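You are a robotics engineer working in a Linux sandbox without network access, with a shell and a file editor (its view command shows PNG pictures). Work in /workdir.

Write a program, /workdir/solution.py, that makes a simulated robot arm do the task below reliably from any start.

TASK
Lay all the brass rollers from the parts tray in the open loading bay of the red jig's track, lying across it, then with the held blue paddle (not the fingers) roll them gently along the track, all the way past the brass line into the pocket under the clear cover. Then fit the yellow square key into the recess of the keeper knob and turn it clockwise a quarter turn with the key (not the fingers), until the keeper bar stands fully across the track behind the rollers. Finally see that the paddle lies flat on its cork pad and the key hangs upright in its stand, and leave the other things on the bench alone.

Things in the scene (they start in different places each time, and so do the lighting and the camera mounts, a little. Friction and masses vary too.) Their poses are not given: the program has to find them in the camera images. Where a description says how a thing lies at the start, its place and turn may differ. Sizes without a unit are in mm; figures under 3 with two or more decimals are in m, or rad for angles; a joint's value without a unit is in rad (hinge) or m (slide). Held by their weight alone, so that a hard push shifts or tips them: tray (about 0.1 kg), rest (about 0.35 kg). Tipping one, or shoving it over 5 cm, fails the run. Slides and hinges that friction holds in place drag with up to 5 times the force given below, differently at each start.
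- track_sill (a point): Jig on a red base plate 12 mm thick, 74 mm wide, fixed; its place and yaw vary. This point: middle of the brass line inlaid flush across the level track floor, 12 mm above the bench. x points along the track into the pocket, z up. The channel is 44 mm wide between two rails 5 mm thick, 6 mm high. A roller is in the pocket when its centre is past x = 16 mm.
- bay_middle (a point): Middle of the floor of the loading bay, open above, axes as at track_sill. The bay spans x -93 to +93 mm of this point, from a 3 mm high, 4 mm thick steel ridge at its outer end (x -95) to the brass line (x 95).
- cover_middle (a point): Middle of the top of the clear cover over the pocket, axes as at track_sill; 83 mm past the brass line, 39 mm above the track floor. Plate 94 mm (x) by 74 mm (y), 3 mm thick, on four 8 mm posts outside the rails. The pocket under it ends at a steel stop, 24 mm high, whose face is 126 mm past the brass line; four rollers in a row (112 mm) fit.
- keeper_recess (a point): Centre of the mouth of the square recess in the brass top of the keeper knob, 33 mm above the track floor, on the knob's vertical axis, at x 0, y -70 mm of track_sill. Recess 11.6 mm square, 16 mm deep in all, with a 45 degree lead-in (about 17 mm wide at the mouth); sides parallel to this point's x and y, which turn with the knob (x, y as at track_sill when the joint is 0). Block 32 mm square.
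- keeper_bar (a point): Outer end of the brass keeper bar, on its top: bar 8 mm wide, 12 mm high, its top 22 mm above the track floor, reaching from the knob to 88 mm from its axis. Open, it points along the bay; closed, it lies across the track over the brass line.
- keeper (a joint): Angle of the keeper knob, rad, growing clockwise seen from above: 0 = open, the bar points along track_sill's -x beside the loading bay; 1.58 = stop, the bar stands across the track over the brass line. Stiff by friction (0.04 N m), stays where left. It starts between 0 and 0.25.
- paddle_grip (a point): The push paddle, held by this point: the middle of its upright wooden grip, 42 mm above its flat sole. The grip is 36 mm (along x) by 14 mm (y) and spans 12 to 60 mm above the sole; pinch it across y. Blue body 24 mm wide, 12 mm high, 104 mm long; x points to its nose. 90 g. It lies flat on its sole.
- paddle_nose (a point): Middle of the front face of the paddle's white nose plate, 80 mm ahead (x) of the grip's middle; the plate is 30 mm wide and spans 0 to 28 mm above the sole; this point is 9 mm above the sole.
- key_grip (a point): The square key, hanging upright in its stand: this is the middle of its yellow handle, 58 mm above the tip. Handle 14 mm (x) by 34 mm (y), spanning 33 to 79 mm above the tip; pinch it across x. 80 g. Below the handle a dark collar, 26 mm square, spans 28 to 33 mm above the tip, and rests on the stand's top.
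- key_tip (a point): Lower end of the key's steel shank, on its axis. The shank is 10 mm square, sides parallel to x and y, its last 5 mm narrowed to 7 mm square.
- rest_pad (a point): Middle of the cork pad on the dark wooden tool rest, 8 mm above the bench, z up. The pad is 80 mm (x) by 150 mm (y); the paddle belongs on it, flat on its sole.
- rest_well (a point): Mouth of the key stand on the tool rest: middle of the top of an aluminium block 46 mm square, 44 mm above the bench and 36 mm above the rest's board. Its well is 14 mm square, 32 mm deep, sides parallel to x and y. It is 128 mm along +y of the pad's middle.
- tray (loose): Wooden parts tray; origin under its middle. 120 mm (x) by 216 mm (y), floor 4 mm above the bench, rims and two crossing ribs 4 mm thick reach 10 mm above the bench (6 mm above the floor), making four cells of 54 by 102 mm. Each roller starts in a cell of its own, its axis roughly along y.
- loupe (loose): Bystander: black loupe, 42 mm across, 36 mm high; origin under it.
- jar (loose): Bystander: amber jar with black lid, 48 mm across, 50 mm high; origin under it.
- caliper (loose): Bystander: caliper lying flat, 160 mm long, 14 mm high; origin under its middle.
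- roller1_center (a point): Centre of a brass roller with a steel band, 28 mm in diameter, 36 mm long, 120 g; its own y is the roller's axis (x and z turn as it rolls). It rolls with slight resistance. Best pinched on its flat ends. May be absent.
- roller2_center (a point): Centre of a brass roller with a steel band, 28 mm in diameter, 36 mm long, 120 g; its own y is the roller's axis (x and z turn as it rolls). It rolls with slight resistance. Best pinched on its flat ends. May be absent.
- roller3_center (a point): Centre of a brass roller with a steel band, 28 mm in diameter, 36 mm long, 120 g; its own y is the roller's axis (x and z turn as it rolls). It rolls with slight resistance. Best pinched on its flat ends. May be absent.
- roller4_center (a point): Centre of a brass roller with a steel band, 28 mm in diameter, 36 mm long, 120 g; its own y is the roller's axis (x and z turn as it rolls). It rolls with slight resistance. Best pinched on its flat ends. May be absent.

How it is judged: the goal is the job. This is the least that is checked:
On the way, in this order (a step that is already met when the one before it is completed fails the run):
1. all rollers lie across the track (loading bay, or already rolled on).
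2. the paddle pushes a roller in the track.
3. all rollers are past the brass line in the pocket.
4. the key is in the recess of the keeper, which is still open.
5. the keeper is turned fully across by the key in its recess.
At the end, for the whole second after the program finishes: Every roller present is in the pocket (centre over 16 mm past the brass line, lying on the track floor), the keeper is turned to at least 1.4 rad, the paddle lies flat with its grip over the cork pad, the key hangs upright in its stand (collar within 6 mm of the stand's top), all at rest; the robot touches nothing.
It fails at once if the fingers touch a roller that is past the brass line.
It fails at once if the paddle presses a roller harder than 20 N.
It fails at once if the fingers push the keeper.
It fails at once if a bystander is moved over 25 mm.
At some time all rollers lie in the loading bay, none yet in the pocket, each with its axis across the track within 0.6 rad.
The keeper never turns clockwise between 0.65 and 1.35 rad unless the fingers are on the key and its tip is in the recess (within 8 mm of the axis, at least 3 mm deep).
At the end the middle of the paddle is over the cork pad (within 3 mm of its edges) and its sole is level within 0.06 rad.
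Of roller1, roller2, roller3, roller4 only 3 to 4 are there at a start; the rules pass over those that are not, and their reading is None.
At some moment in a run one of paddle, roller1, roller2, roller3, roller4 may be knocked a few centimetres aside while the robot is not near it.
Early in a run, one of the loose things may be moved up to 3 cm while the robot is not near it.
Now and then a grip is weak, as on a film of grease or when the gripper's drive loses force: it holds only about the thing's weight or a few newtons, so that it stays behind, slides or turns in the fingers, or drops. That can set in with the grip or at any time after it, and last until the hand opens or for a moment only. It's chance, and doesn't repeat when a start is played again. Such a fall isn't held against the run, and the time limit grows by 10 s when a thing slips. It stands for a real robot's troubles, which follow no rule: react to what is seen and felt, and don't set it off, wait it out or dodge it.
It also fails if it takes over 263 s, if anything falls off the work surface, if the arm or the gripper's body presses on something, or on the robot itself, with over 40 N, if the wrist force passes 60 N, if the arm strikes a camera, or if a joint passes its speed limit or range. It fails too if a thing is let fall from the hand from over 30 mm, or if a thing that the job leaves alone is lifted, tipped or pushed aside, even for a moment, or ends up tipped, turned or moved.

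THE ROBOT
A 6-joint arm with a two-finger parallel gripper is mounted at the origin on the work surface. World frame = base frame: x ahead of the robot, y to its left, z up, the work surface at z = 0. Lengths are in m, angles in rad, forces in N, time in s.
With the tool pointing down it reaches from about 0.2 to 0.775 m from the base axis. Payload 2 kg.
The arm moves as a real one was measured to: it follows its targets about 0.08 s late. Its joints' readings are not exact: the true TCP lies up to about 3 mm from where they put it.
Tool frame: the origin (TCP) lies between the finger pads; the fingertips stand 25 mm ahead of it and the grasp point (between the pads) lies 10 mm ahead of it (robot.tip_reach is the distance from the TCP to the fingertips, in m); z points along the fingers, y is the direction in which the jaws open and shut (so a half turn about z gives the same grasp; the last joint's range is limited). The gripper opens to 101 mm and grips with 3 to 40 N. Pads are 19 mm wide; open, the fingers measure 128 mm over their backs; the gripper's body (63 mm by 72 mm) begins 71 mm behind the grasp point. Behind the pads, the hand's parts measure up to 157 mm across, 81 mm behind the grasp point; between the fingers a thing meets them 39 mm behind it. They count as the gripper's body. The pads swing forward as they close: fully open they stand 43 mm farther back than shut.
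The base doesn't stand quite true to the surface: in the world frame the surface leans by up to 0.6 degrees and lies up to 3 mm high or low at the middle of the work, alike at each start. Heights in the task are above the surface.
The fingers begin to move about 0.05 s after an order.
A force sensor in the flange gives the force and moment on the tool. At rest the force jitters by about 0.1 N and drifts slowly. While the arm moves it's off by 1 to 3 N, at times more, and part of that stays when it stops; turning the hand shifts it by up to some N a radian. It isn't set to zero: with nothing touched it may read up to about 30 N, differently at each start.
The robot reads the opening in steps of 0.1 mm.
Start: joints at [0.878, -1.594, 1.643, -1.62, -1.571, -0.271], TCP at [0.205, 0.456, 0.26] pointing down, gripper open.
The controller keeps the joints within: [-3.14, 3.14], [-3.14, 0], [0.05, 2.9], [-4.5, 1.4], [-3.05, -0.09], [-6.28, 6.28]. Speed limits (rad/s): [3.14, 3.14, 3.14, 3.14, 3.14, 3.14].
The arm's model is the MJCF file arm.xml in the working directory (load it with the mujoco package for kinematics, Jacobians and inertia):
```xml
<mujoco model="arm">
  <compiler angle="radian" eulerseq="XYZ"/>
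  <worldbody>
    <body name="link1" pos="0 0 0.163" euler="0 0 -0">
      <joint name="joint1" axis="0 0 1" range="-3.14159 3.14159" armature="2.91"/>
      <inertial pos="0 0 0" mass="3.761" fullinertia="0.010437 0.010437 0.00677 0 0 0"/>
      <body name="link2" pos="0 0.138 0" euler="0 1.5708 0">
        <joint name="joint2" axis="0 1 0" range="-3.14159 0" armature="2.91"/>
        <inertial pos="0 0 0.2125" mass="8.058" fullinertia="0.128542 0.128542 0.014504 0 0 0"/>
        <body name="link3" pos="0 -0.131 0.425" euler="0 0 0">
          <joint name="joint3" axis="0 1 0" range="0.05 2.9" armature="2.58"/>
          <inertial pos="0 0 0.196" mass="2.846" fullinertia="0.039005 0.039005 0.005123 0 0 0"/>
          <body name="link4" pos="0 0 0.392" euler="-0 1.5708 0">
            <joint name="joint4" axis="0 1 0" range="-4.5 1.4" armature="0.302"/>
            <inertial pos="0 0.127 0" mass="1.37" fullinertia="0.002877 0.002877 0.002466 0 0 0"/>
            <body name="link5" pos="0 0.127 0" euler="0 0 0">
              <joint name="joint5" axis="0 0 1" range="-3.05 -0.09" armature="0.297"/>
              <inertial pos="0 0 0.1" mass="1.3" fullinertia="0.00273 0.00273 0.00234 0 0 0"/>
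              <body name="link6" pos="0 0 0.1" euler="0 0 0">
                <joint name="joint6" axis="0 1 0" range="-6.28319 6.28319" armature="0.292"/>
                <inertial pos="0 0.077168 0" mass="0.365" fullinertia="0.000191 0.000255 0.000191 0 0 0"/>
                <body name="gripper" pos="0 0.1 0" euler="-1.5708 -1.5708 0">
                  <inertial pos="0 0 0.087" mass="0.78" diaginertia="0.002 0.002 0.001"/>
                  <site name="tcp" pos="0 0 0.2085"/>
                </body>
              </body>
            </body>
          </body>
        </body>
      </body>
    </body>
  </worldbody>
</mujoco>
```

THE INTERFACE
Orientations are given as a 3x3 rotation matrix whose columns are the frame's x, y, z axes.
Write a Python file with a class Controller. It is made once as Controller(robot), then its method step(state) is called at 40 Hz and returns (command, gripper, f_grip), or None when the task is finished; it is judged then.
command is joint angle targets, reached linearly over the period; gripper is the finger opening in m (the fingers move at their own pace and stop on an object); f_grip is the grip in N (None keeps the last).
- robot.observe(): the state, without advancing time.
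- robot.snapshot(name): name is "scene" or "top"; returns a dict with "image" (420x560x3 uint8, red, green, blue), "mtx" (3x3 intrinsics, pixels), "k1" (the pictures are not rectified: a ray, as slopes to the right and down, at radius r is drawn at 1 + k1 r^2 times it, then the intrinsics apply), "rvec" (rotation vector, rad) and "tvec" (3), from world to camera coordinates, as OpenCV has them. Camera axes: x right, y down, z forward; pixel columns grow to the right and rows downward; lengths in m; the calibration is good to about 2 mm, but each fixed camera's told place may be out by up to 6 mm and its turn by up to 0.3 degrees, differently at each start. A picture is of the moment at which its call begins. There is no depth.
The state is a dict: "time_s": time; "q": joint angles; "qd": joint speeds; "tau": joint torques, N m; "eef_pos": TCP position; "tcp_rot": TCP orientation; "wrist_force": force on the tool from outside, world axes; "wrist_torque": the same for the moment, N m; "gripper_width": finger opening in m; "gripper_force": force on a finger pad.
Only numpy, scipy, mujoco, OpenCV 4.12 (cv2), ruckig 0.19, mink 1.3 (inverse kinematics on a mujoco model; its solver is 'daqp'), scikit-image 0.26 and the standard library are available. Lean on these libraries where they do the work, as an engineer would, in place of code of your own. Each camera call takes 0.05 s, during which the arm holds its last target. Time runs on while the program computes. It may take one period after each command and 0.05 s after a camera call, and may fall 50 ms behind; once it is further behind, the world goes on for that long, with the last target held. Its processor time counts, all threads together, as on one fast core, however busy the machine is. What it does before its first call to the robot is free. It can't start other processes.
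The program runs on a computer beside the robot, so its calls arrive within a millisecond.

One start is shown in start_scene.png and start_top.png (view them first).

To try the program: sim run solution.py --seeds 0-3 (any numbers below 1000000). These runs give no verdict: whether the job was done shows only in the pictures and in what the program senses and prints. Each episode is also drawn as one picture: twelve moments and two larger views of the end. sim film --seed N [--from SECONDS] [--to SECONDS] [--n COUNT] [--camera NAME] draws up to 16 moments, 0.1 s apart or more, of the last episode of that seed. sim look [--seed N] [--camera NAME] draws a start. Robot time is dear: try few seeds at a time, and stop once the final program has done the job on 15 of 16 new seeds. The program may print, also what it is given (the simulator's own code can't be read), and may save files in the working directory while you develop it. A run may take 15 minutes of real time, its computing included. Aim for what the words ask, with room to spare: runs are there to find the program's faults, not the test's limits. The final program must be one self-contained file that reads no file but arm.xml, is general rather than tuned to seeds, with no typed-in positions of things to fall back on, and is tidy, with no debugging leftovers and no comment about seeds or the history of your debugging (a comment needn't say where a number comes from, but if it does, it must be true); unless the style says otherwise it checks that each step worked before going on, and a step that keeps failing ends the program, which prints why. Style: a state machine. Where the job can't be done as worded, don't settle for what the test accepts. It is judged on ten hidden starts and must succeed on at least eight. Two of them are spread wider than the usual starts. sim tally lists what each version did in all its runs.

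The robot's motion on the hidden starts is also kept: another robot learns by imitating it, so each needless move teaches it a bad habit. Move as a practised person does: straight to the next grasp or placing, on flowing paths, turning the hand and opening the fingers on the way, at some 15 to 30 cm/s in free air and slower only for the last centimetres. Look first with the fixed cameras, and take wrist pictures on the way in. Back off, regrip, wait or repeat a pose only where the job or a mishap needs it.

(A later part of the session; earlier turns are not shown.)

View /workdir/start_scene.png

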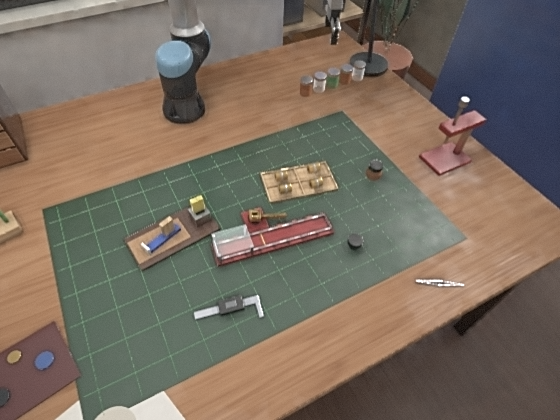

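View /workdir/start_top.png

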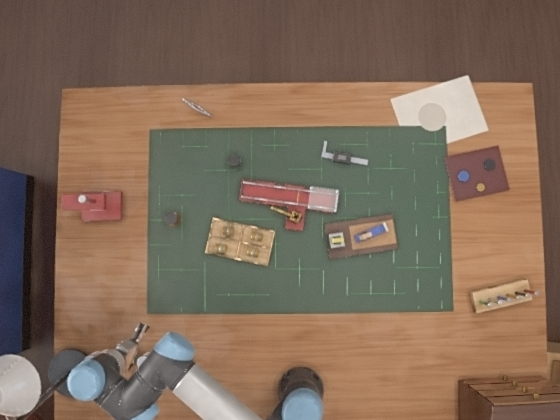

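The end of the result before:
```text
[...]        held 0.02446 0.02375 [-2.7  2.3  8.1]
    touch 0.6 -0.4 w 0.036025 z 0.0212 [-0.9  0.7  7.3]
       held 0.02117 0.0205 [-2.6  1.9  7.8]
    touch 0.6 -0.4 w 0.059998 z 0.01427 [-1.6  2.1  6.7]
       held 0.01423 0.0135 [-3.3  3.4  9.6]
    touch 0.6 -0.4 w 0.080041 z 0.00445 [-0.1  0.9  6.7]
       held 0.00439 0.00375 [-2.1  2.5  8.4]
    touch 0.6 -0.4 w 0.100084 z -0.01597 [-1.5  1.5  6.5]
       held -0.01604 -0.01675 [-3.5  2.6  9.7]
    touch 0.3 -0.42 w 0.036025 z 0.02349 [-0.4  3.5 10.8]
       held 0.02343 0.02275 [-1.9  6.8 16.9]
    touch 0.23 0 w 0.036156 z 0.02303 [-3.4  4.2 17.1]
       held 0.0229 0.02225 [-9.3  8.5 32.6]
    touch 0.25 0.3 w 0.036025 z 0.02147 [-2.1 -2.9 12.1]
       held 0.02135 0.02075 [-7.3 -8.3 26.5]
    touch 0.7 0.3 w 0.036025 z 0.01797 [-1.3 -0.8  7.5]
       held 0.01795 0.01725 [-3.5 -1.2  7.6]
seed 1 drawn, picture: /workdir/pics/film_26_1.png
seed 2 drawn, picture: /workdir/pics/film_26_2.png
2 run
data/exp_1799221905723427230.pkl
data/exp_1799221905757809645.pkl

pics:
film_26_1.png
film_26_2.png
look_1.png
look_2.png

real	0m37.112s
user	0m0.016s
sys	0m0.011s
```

```bash
cd /workdir; cat > dev/v1.py <<'E'
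import pickle,glob,cv2,numpy as np
def proj(s,P):
    return cv2.projectPoints(np.array(P,float).reshape(-1,3),np.array(s['rvec']),np.array(s['tvec']),np.array(s['mtx']),np.array([s['k1'],0,0,0]))[0].reshape(-1,2)
if __name__=='__main__':
  shots,log=pickle.load(open(sorted(glob.glob('data/exp_*'))[0],'rb'))
  for n,dz,h,k in (('scene',.06,50,4),('top',.25,50,4)):
    ims=[]
    for s in shots[:12]:
        c=proj(s[n],s['st']['eef_pos']+[0,0,dz])[0]
        M=np.array([[k,0,(h-c[0])*k],[0,k,(h-c[1])*k]])
        im=cv2.warpAffine(s[n]['image'][...,::-1],M,(2*h*k,2*h*k),flags=cv2.INTER_CUBIC)
        for z in (0,.2085,.3085,.36):
            p=M@np.r_[proj(s[n],s['st']['eef_pos']+[0,0,z])[0],1];cv2.circle(im,tuple(p.round().astype(int)),2,(0,0,255),-1)
        ims.append(im)
    cv2.imwrite(f'/tmp/g_{n}.png',np.vstack([np.hstack(ims[i*4:i*4+4]) for i in range(3)]))
  cv2.imwrite('/tmp/full.png',np.vstack([np.hstack([shots[i][n]['image'][...,::-1] for i in (2,3,7)]) for n in ('top','scene')]))
E
python dev/v1.py
```

View /tmp/g_scene.png

View /tmp/g_top.png

View /tmp/full.png

View /workdir/pics/film_26_1.png

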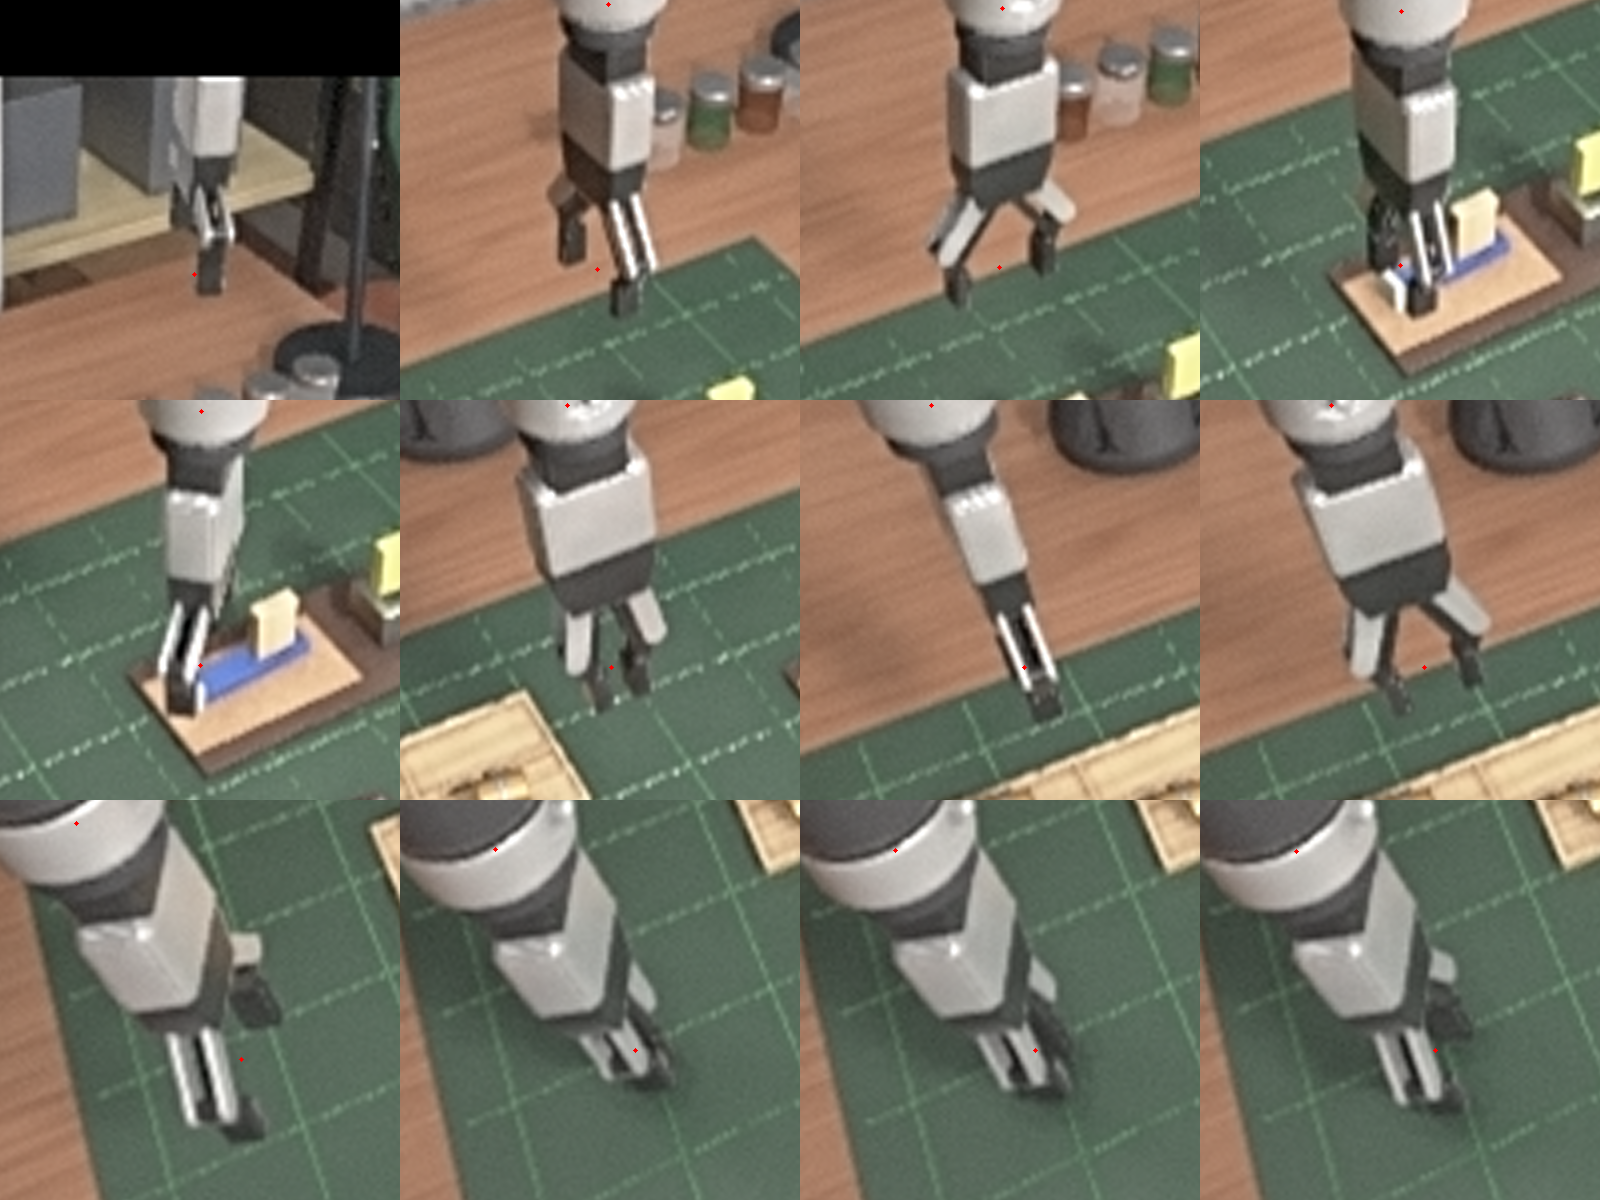

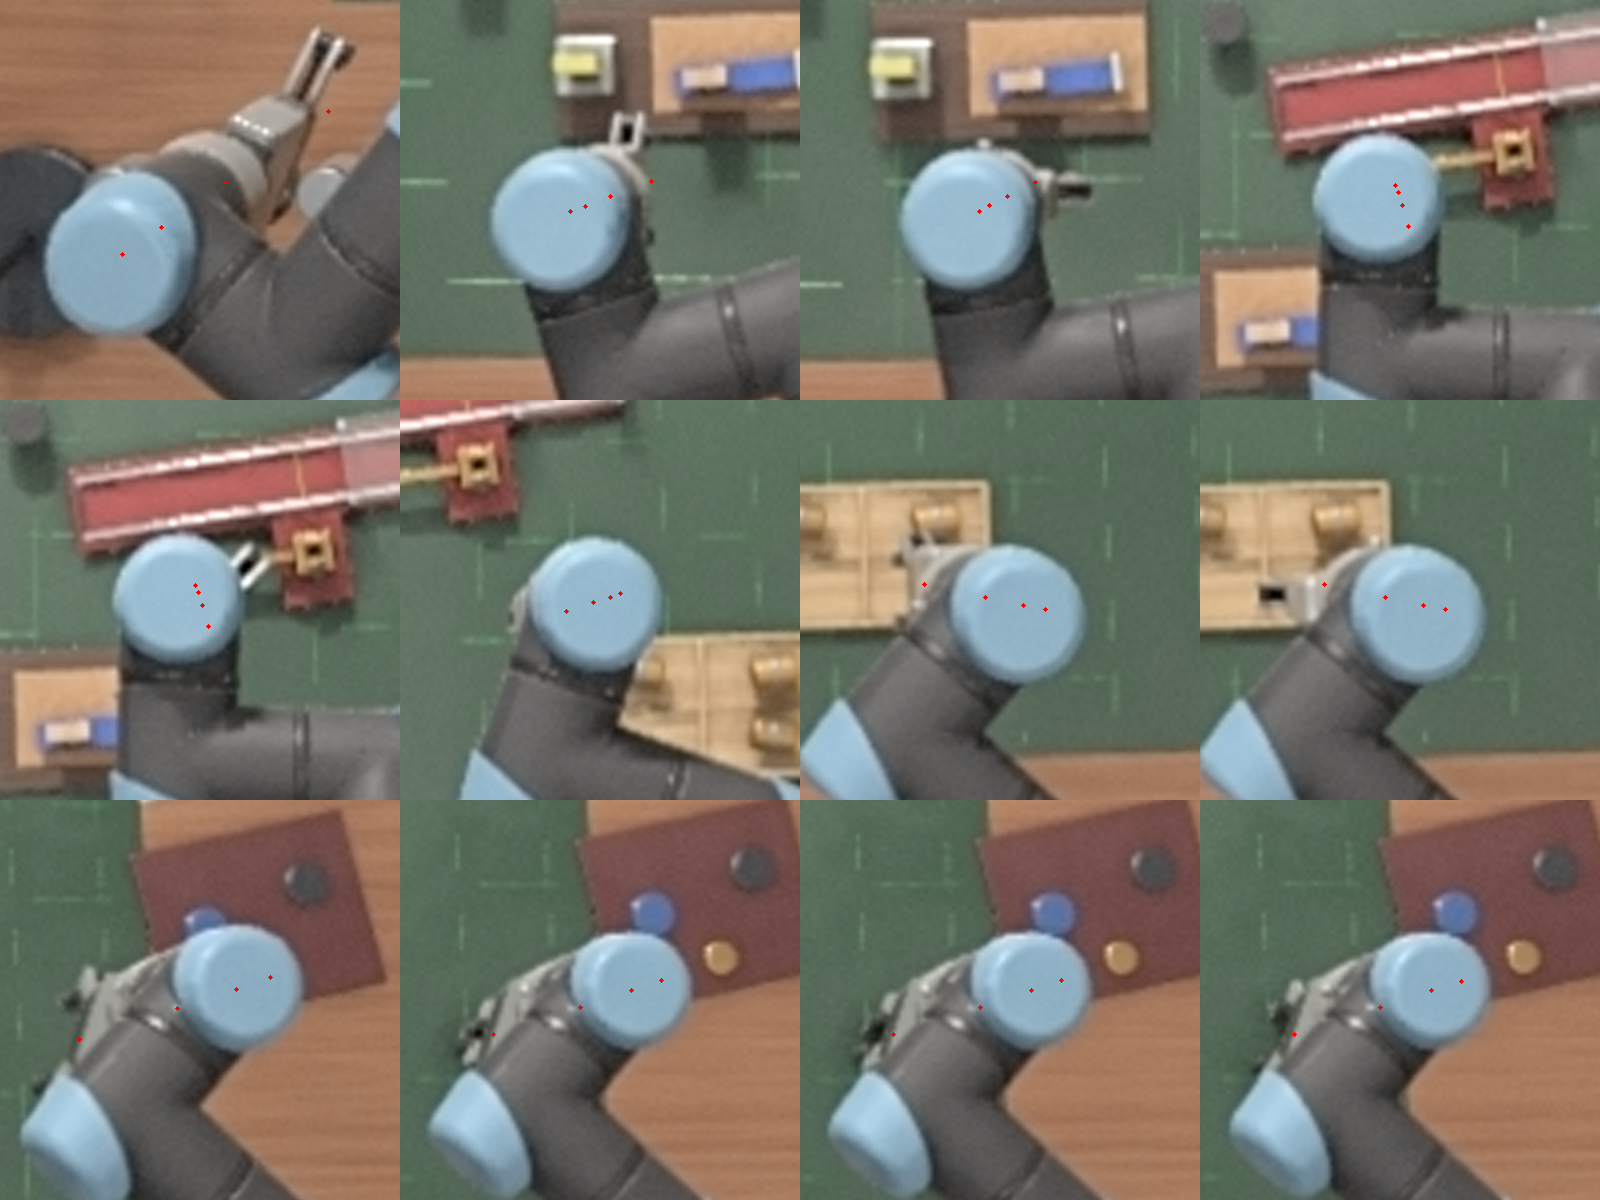

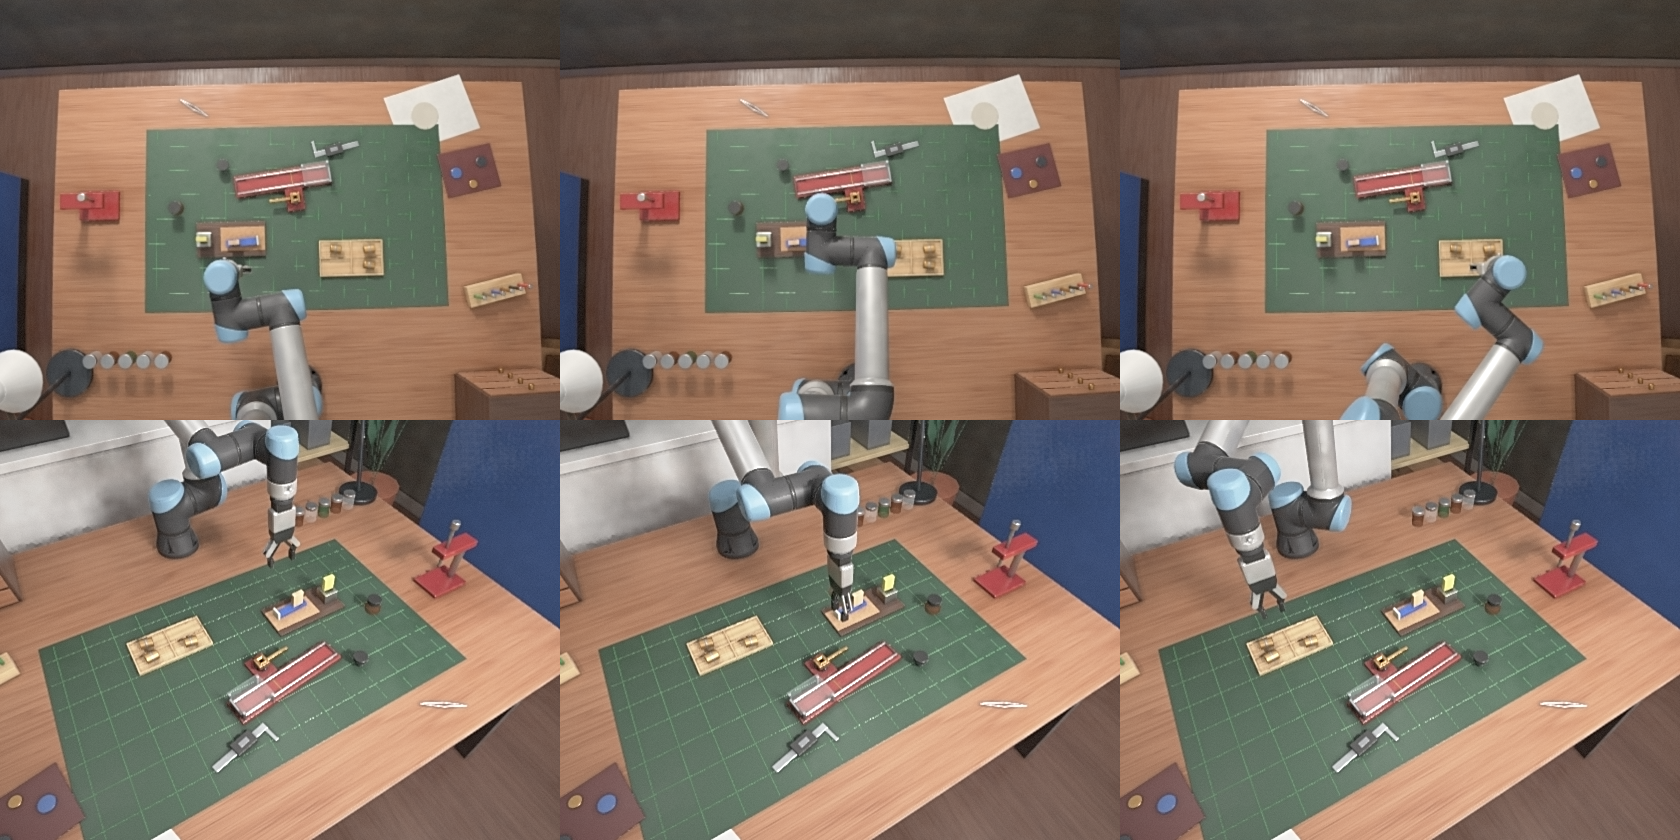

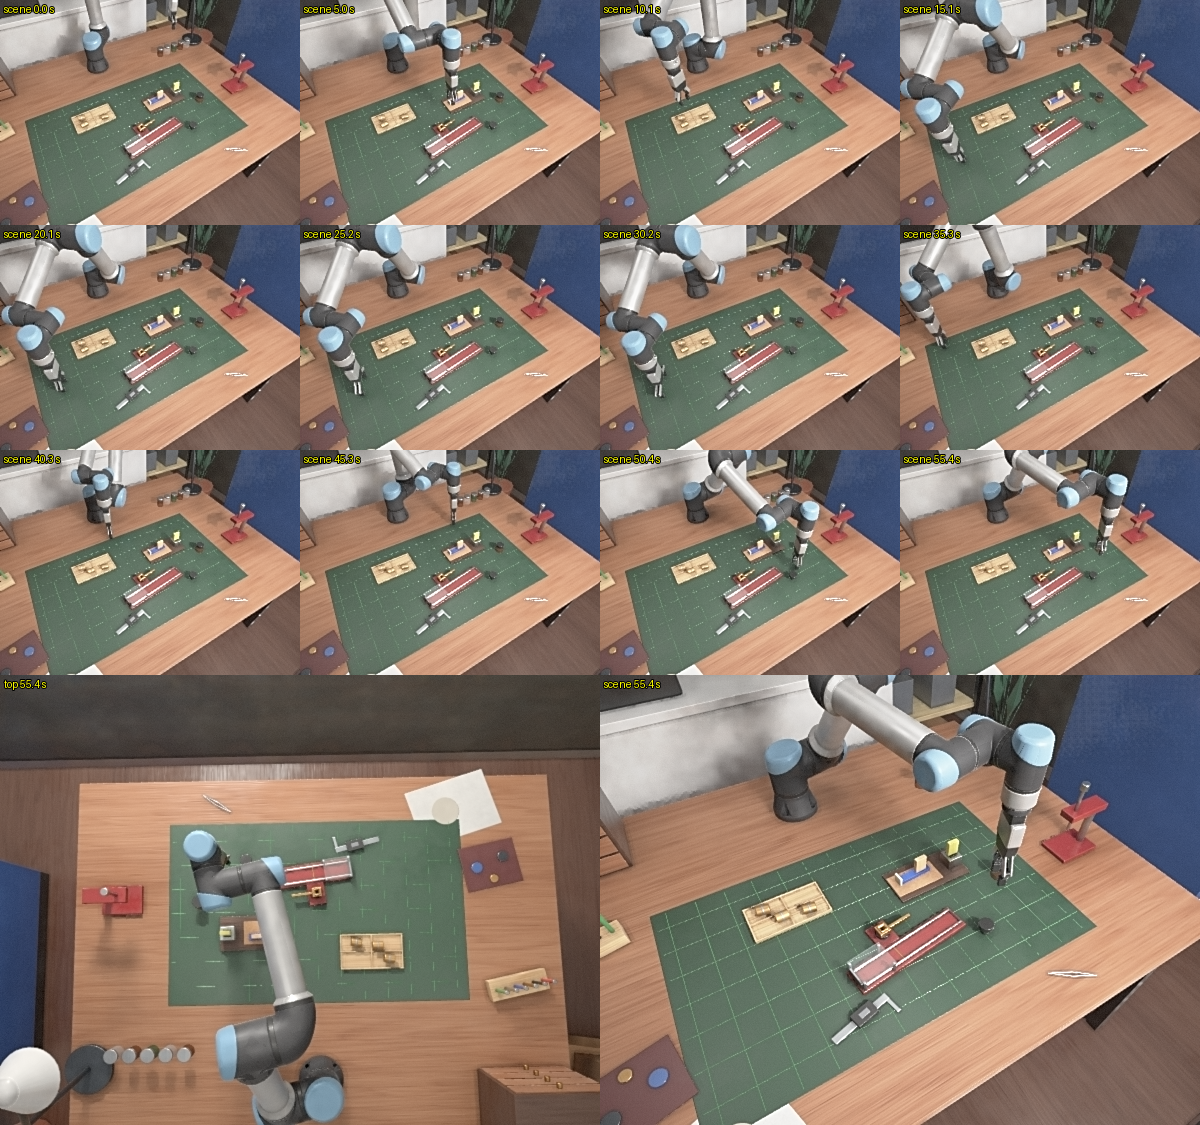

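```bash
cd /workdir; cat > dev/v2.py <<'E'
import pickle,glob,cv2,numpy as np
D=[pickle.load(open(f,'rb')) for f in sorted(glob.glob('data/cap_*'))]
rows=[]
for i,c in [(0,(351,258)),(1,(355,244)),(5,(242,235)),(7,(232,228)),(16,(220,230)),(22,(246,252))]:
    im=D[i]['top'][0]['image'][c[1]-28:c[1]+28,c[0]-42:c[0]+42]
    f=im.astype(np.float32)+4;L=np.log(f)
    a=L[...,0]-L[...,1];b=L[...,1]-L[...,2]
    g=lambda x,lo,hi:cv2.cvtColor(np.clip((x-lo)/(hi-lo)*255,0,255).astype(np.uint8),cv2.COLOR_GRAY2BGR)
    rows.append(cv2.resize(np.hstack([im[...,::-1],g(a,0,.5),g(b,0,1),g(b-a,-.1,.6)]),None,fx=5,fy=5,interpolation=cv2.INTER_NEAREST))
cv2.imwrite('/tmp/a.png',np.vstack(rows))
shots,log=pickle.load(open(sorted(glob.glob('data/exp_*'))[0],'rb'))
np.set_printoptions(precision=4,suppress=True,linewidth=150)
for st,x,w in log[8:75:2]: print(round(st['time_s'],3),x[:3],st['eef_pos'],w,round(st['gripper_width'],4),(st['wrist_force']).round(1),st['wrist_torque'].round(2))
E
python dev/v2.py
```

View /tmp/a.png

```text
0.2 [0.2047 0.4562 0.26  ] [0.2047 0.4562 0.26  ] 0.1 0.1 [ 1.  -8.3 -3.7] [-0.09  0.03 -0.1 ]
0.25 [0.2047 0.4562 0.26  ] [0.2047 0.4562 0.26  ] 0.1 0.1 [ 1.  -8.2 -3.8] [-0.08  0.03 -0.1 ]
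0.4 [0.2048 0.4561 0.26  ] [0.2047 0.4562 0.26  ] 0.06 0.1 [ 1.2 -8.1 -3.5] [-0.09  0.04 -0.1 ]
0.45 [0.2052 0.4556 0.2597] [0.2048 0.4561 0.26  ] 0.06 0.0971 [ 0.8 -7.8 -3.1] [-0.06  0.05 -0.09]
0.5 [0.2064 0.4544 0.2591] [0.2051 0.4557 0.2598] 0.06 0.0931 [ 0.8 -7.4 -2.9] [-0.04  0.07 -0.1 ]
0.55 [0.2084 0.4522 0.2581] [0.2061 0.4548 0.2593] 0.06 0.0884 [ 0.8 -7.2 -2.9] [-0.02  0.09 -0.1 ]
0.6 [0.2116 0.4489 0.2564] [0.2078 0.4529 0.2584] 0.06 0.0828 [ 0.9 -7.2 -3.6] [-0.01  0.11 -0.1 ]
0.65 [0.216  0.4442 0.2542] [0.2106 0.45   0.257 ] 0.06 0.0764 [ 0.8 -6.5 -3.8] [ 0.01  0.11 -0.09]
0.7 [0.2216 0.4383 0.2513] [0.2146 0.4458 0.255 ] 0.06 0.0693 [ 0.5 -7.4 -4.5] [ 0.    0.13 -0.1 ]
0.75 [0.2285 0.431  0.2478] [0.2197 0.4404 0.2523] 0.06 0.0616 [ 0.9 -6.1 -5.4] [ 0.02  0.12 -0.09]
0.8 [0.2365 0.4226 0.2437] [0.2262 0.4337 0.2491] 0.06 0.06 [ 0.4 -7.6 -3.2] [ 0.    0.12 -0.09]
0.85 [0.2457 0.4129 0.239 ] [0.2338 0.4257 0.2452] 0.06 0.06 [ 0.1 -7.5 -3.4] [-0.    0.1  -0.09]
0.9 [0.2558 0.4022 0.2338] [0.2425 0.4165 0.2407] 0.06 0.06 [ 0.9 -6.3 -3. ] [-0.01  0.09 -0.09]
0.95 [0.2667 0.3907 0.2283] [0.2523 0.4062 0.2358] 0.06 0.06 [ 1.2 -6.6 -3.3] [-0.02  0.09 -0.09]
1.0 [0.2782 0.3786 0.2223] [0.2629 0.3951 0.2303] 0.06 0.06 [ 1.  -7.7 -2. ] [-0.03  0.07 -0.09]
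1.05 [0.2902 0.3659 0.2162] [0.2742 0.3832 0.2246] 0.06 0.06 [ 0.2 -7.4 -2.3] [-0.04  0.06 -0.09]
1.1 [0.3023 0.3531 0.21  ] [0.2859 0.3708 0.2186] 0.06 0.06 [ 0.3 -7.  -3.8] [-0.07  0.05 -0.09]
1.15 [0.3145 0.3402 0.2038] [0.298  0.358  0.2124] 0.06 0.06 [ 0.3 -7.7 -5.5] [-0.1   0.03 -0.08]
1.2 [0.3265 0.3276 0.1976] [0.3101 0.3452 0.2062] 0.06 0.06 [ 1.8 -7.  -4.1] [-0.09  0.   -0.08]
1.25 [0.338  0.3154 0.1917] [0.3221 0.3325 0.2   ] 0.06 0.06 [ 2.1 -7.1 -3.1] [-0.11 -0.01 -0.08]
1.3 [0.3489 0.3039 0.1862] [0.3338 0.3202 0.194 ] 0.06 0.06 [ 1.6 -6.9 -1.6] [-0.12 -0.04 -0.07]
1.35 [0.359  0.2933 0.181 ] [0.3449 0.3084 0.1883] 0.06 0.06 [ 2.  -7.1 -3.2] [-0.14 -0.04 -0.07]
1.4 [0.3681 0.2836 0.1763] [0.3552 0.2975 0.183 ] 0.06 0.06 [ 3.3 -7.  -4.3] [-0.17 -0.05 -0.08]
1.45 [0.3762 0.2751 0.1722] [0.3647 0.2874 0.1781] 0.06 0.06 [ 4.  -6.1 -4.3] [-0.17 -0.06 -0.07]
1.5 [0.3831 0.2679 0.1687] [0.3731 0.2785 0.1738] 0.06 0.06 [ 2.6 -7.1 -4.2] [-0.17 -0.08 -0.07]
1.55 [0.3887 0.2619 0.1658] [0.3804 0.2708 0.17  ] 0.06 0.06 [ 2.8 -6.3 -3.7] [-0.18 -0.07 -0.07]
1.6 [0.3931 0.2573 0.1635] [0.3865 0.2643 0.1669] 0.06 0.06 [ 2.3 -5.9 -4.7] [-0.18 -0.09 -0.07]
1.65 [0.3962 0.254  0.1619] [0.3913 0.2592 0.1644] 0.06 0.06 [ 2.2 -6.  -4. ] [-0.18 -0.08 -0.06]
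1.7 [0.3983 0.2518 0.1609] [0.3949 0.2553 0.1625] 0.06 0.06 [ 2.3 -7.3 -4. ] [-0.17 -0.08 -0.07]
1.75 [0.3995 0.2506 0.1603] [0.3974 0.2526 0.1613] 0.06 0.06 [ 2.2 -6.8 -3.9] [-0.17 -0.06 -0.06]
1.8 [0.3999 0.2501 0.16  ] [0.3989 0.251  0.1605] 0.06 0.06 [ 1.9 -6.2 -3.4] [-0.16 -0.06 -0.06]
1.85 [0.4  0.25 0.16] [0.3997 0.2503 0.1601] 0.06 0.06 [ 2.1 -6.3 -3.2] [-0.13 -0.03 -0.06]
1.9 [0.4  0.25 0.16] [0.3999 0.25   0.16  ] 0.06 0.06 [ 2.4 -6.5 -3.5] [-0.1  -0.01 -0.07]
1.95 [0.4  0.25 0.16] [0.4  0.25 0.16] 0.06 0.06 [ 2.2 -6.4 -3.4] [-0.09  0.   -0.06]
```

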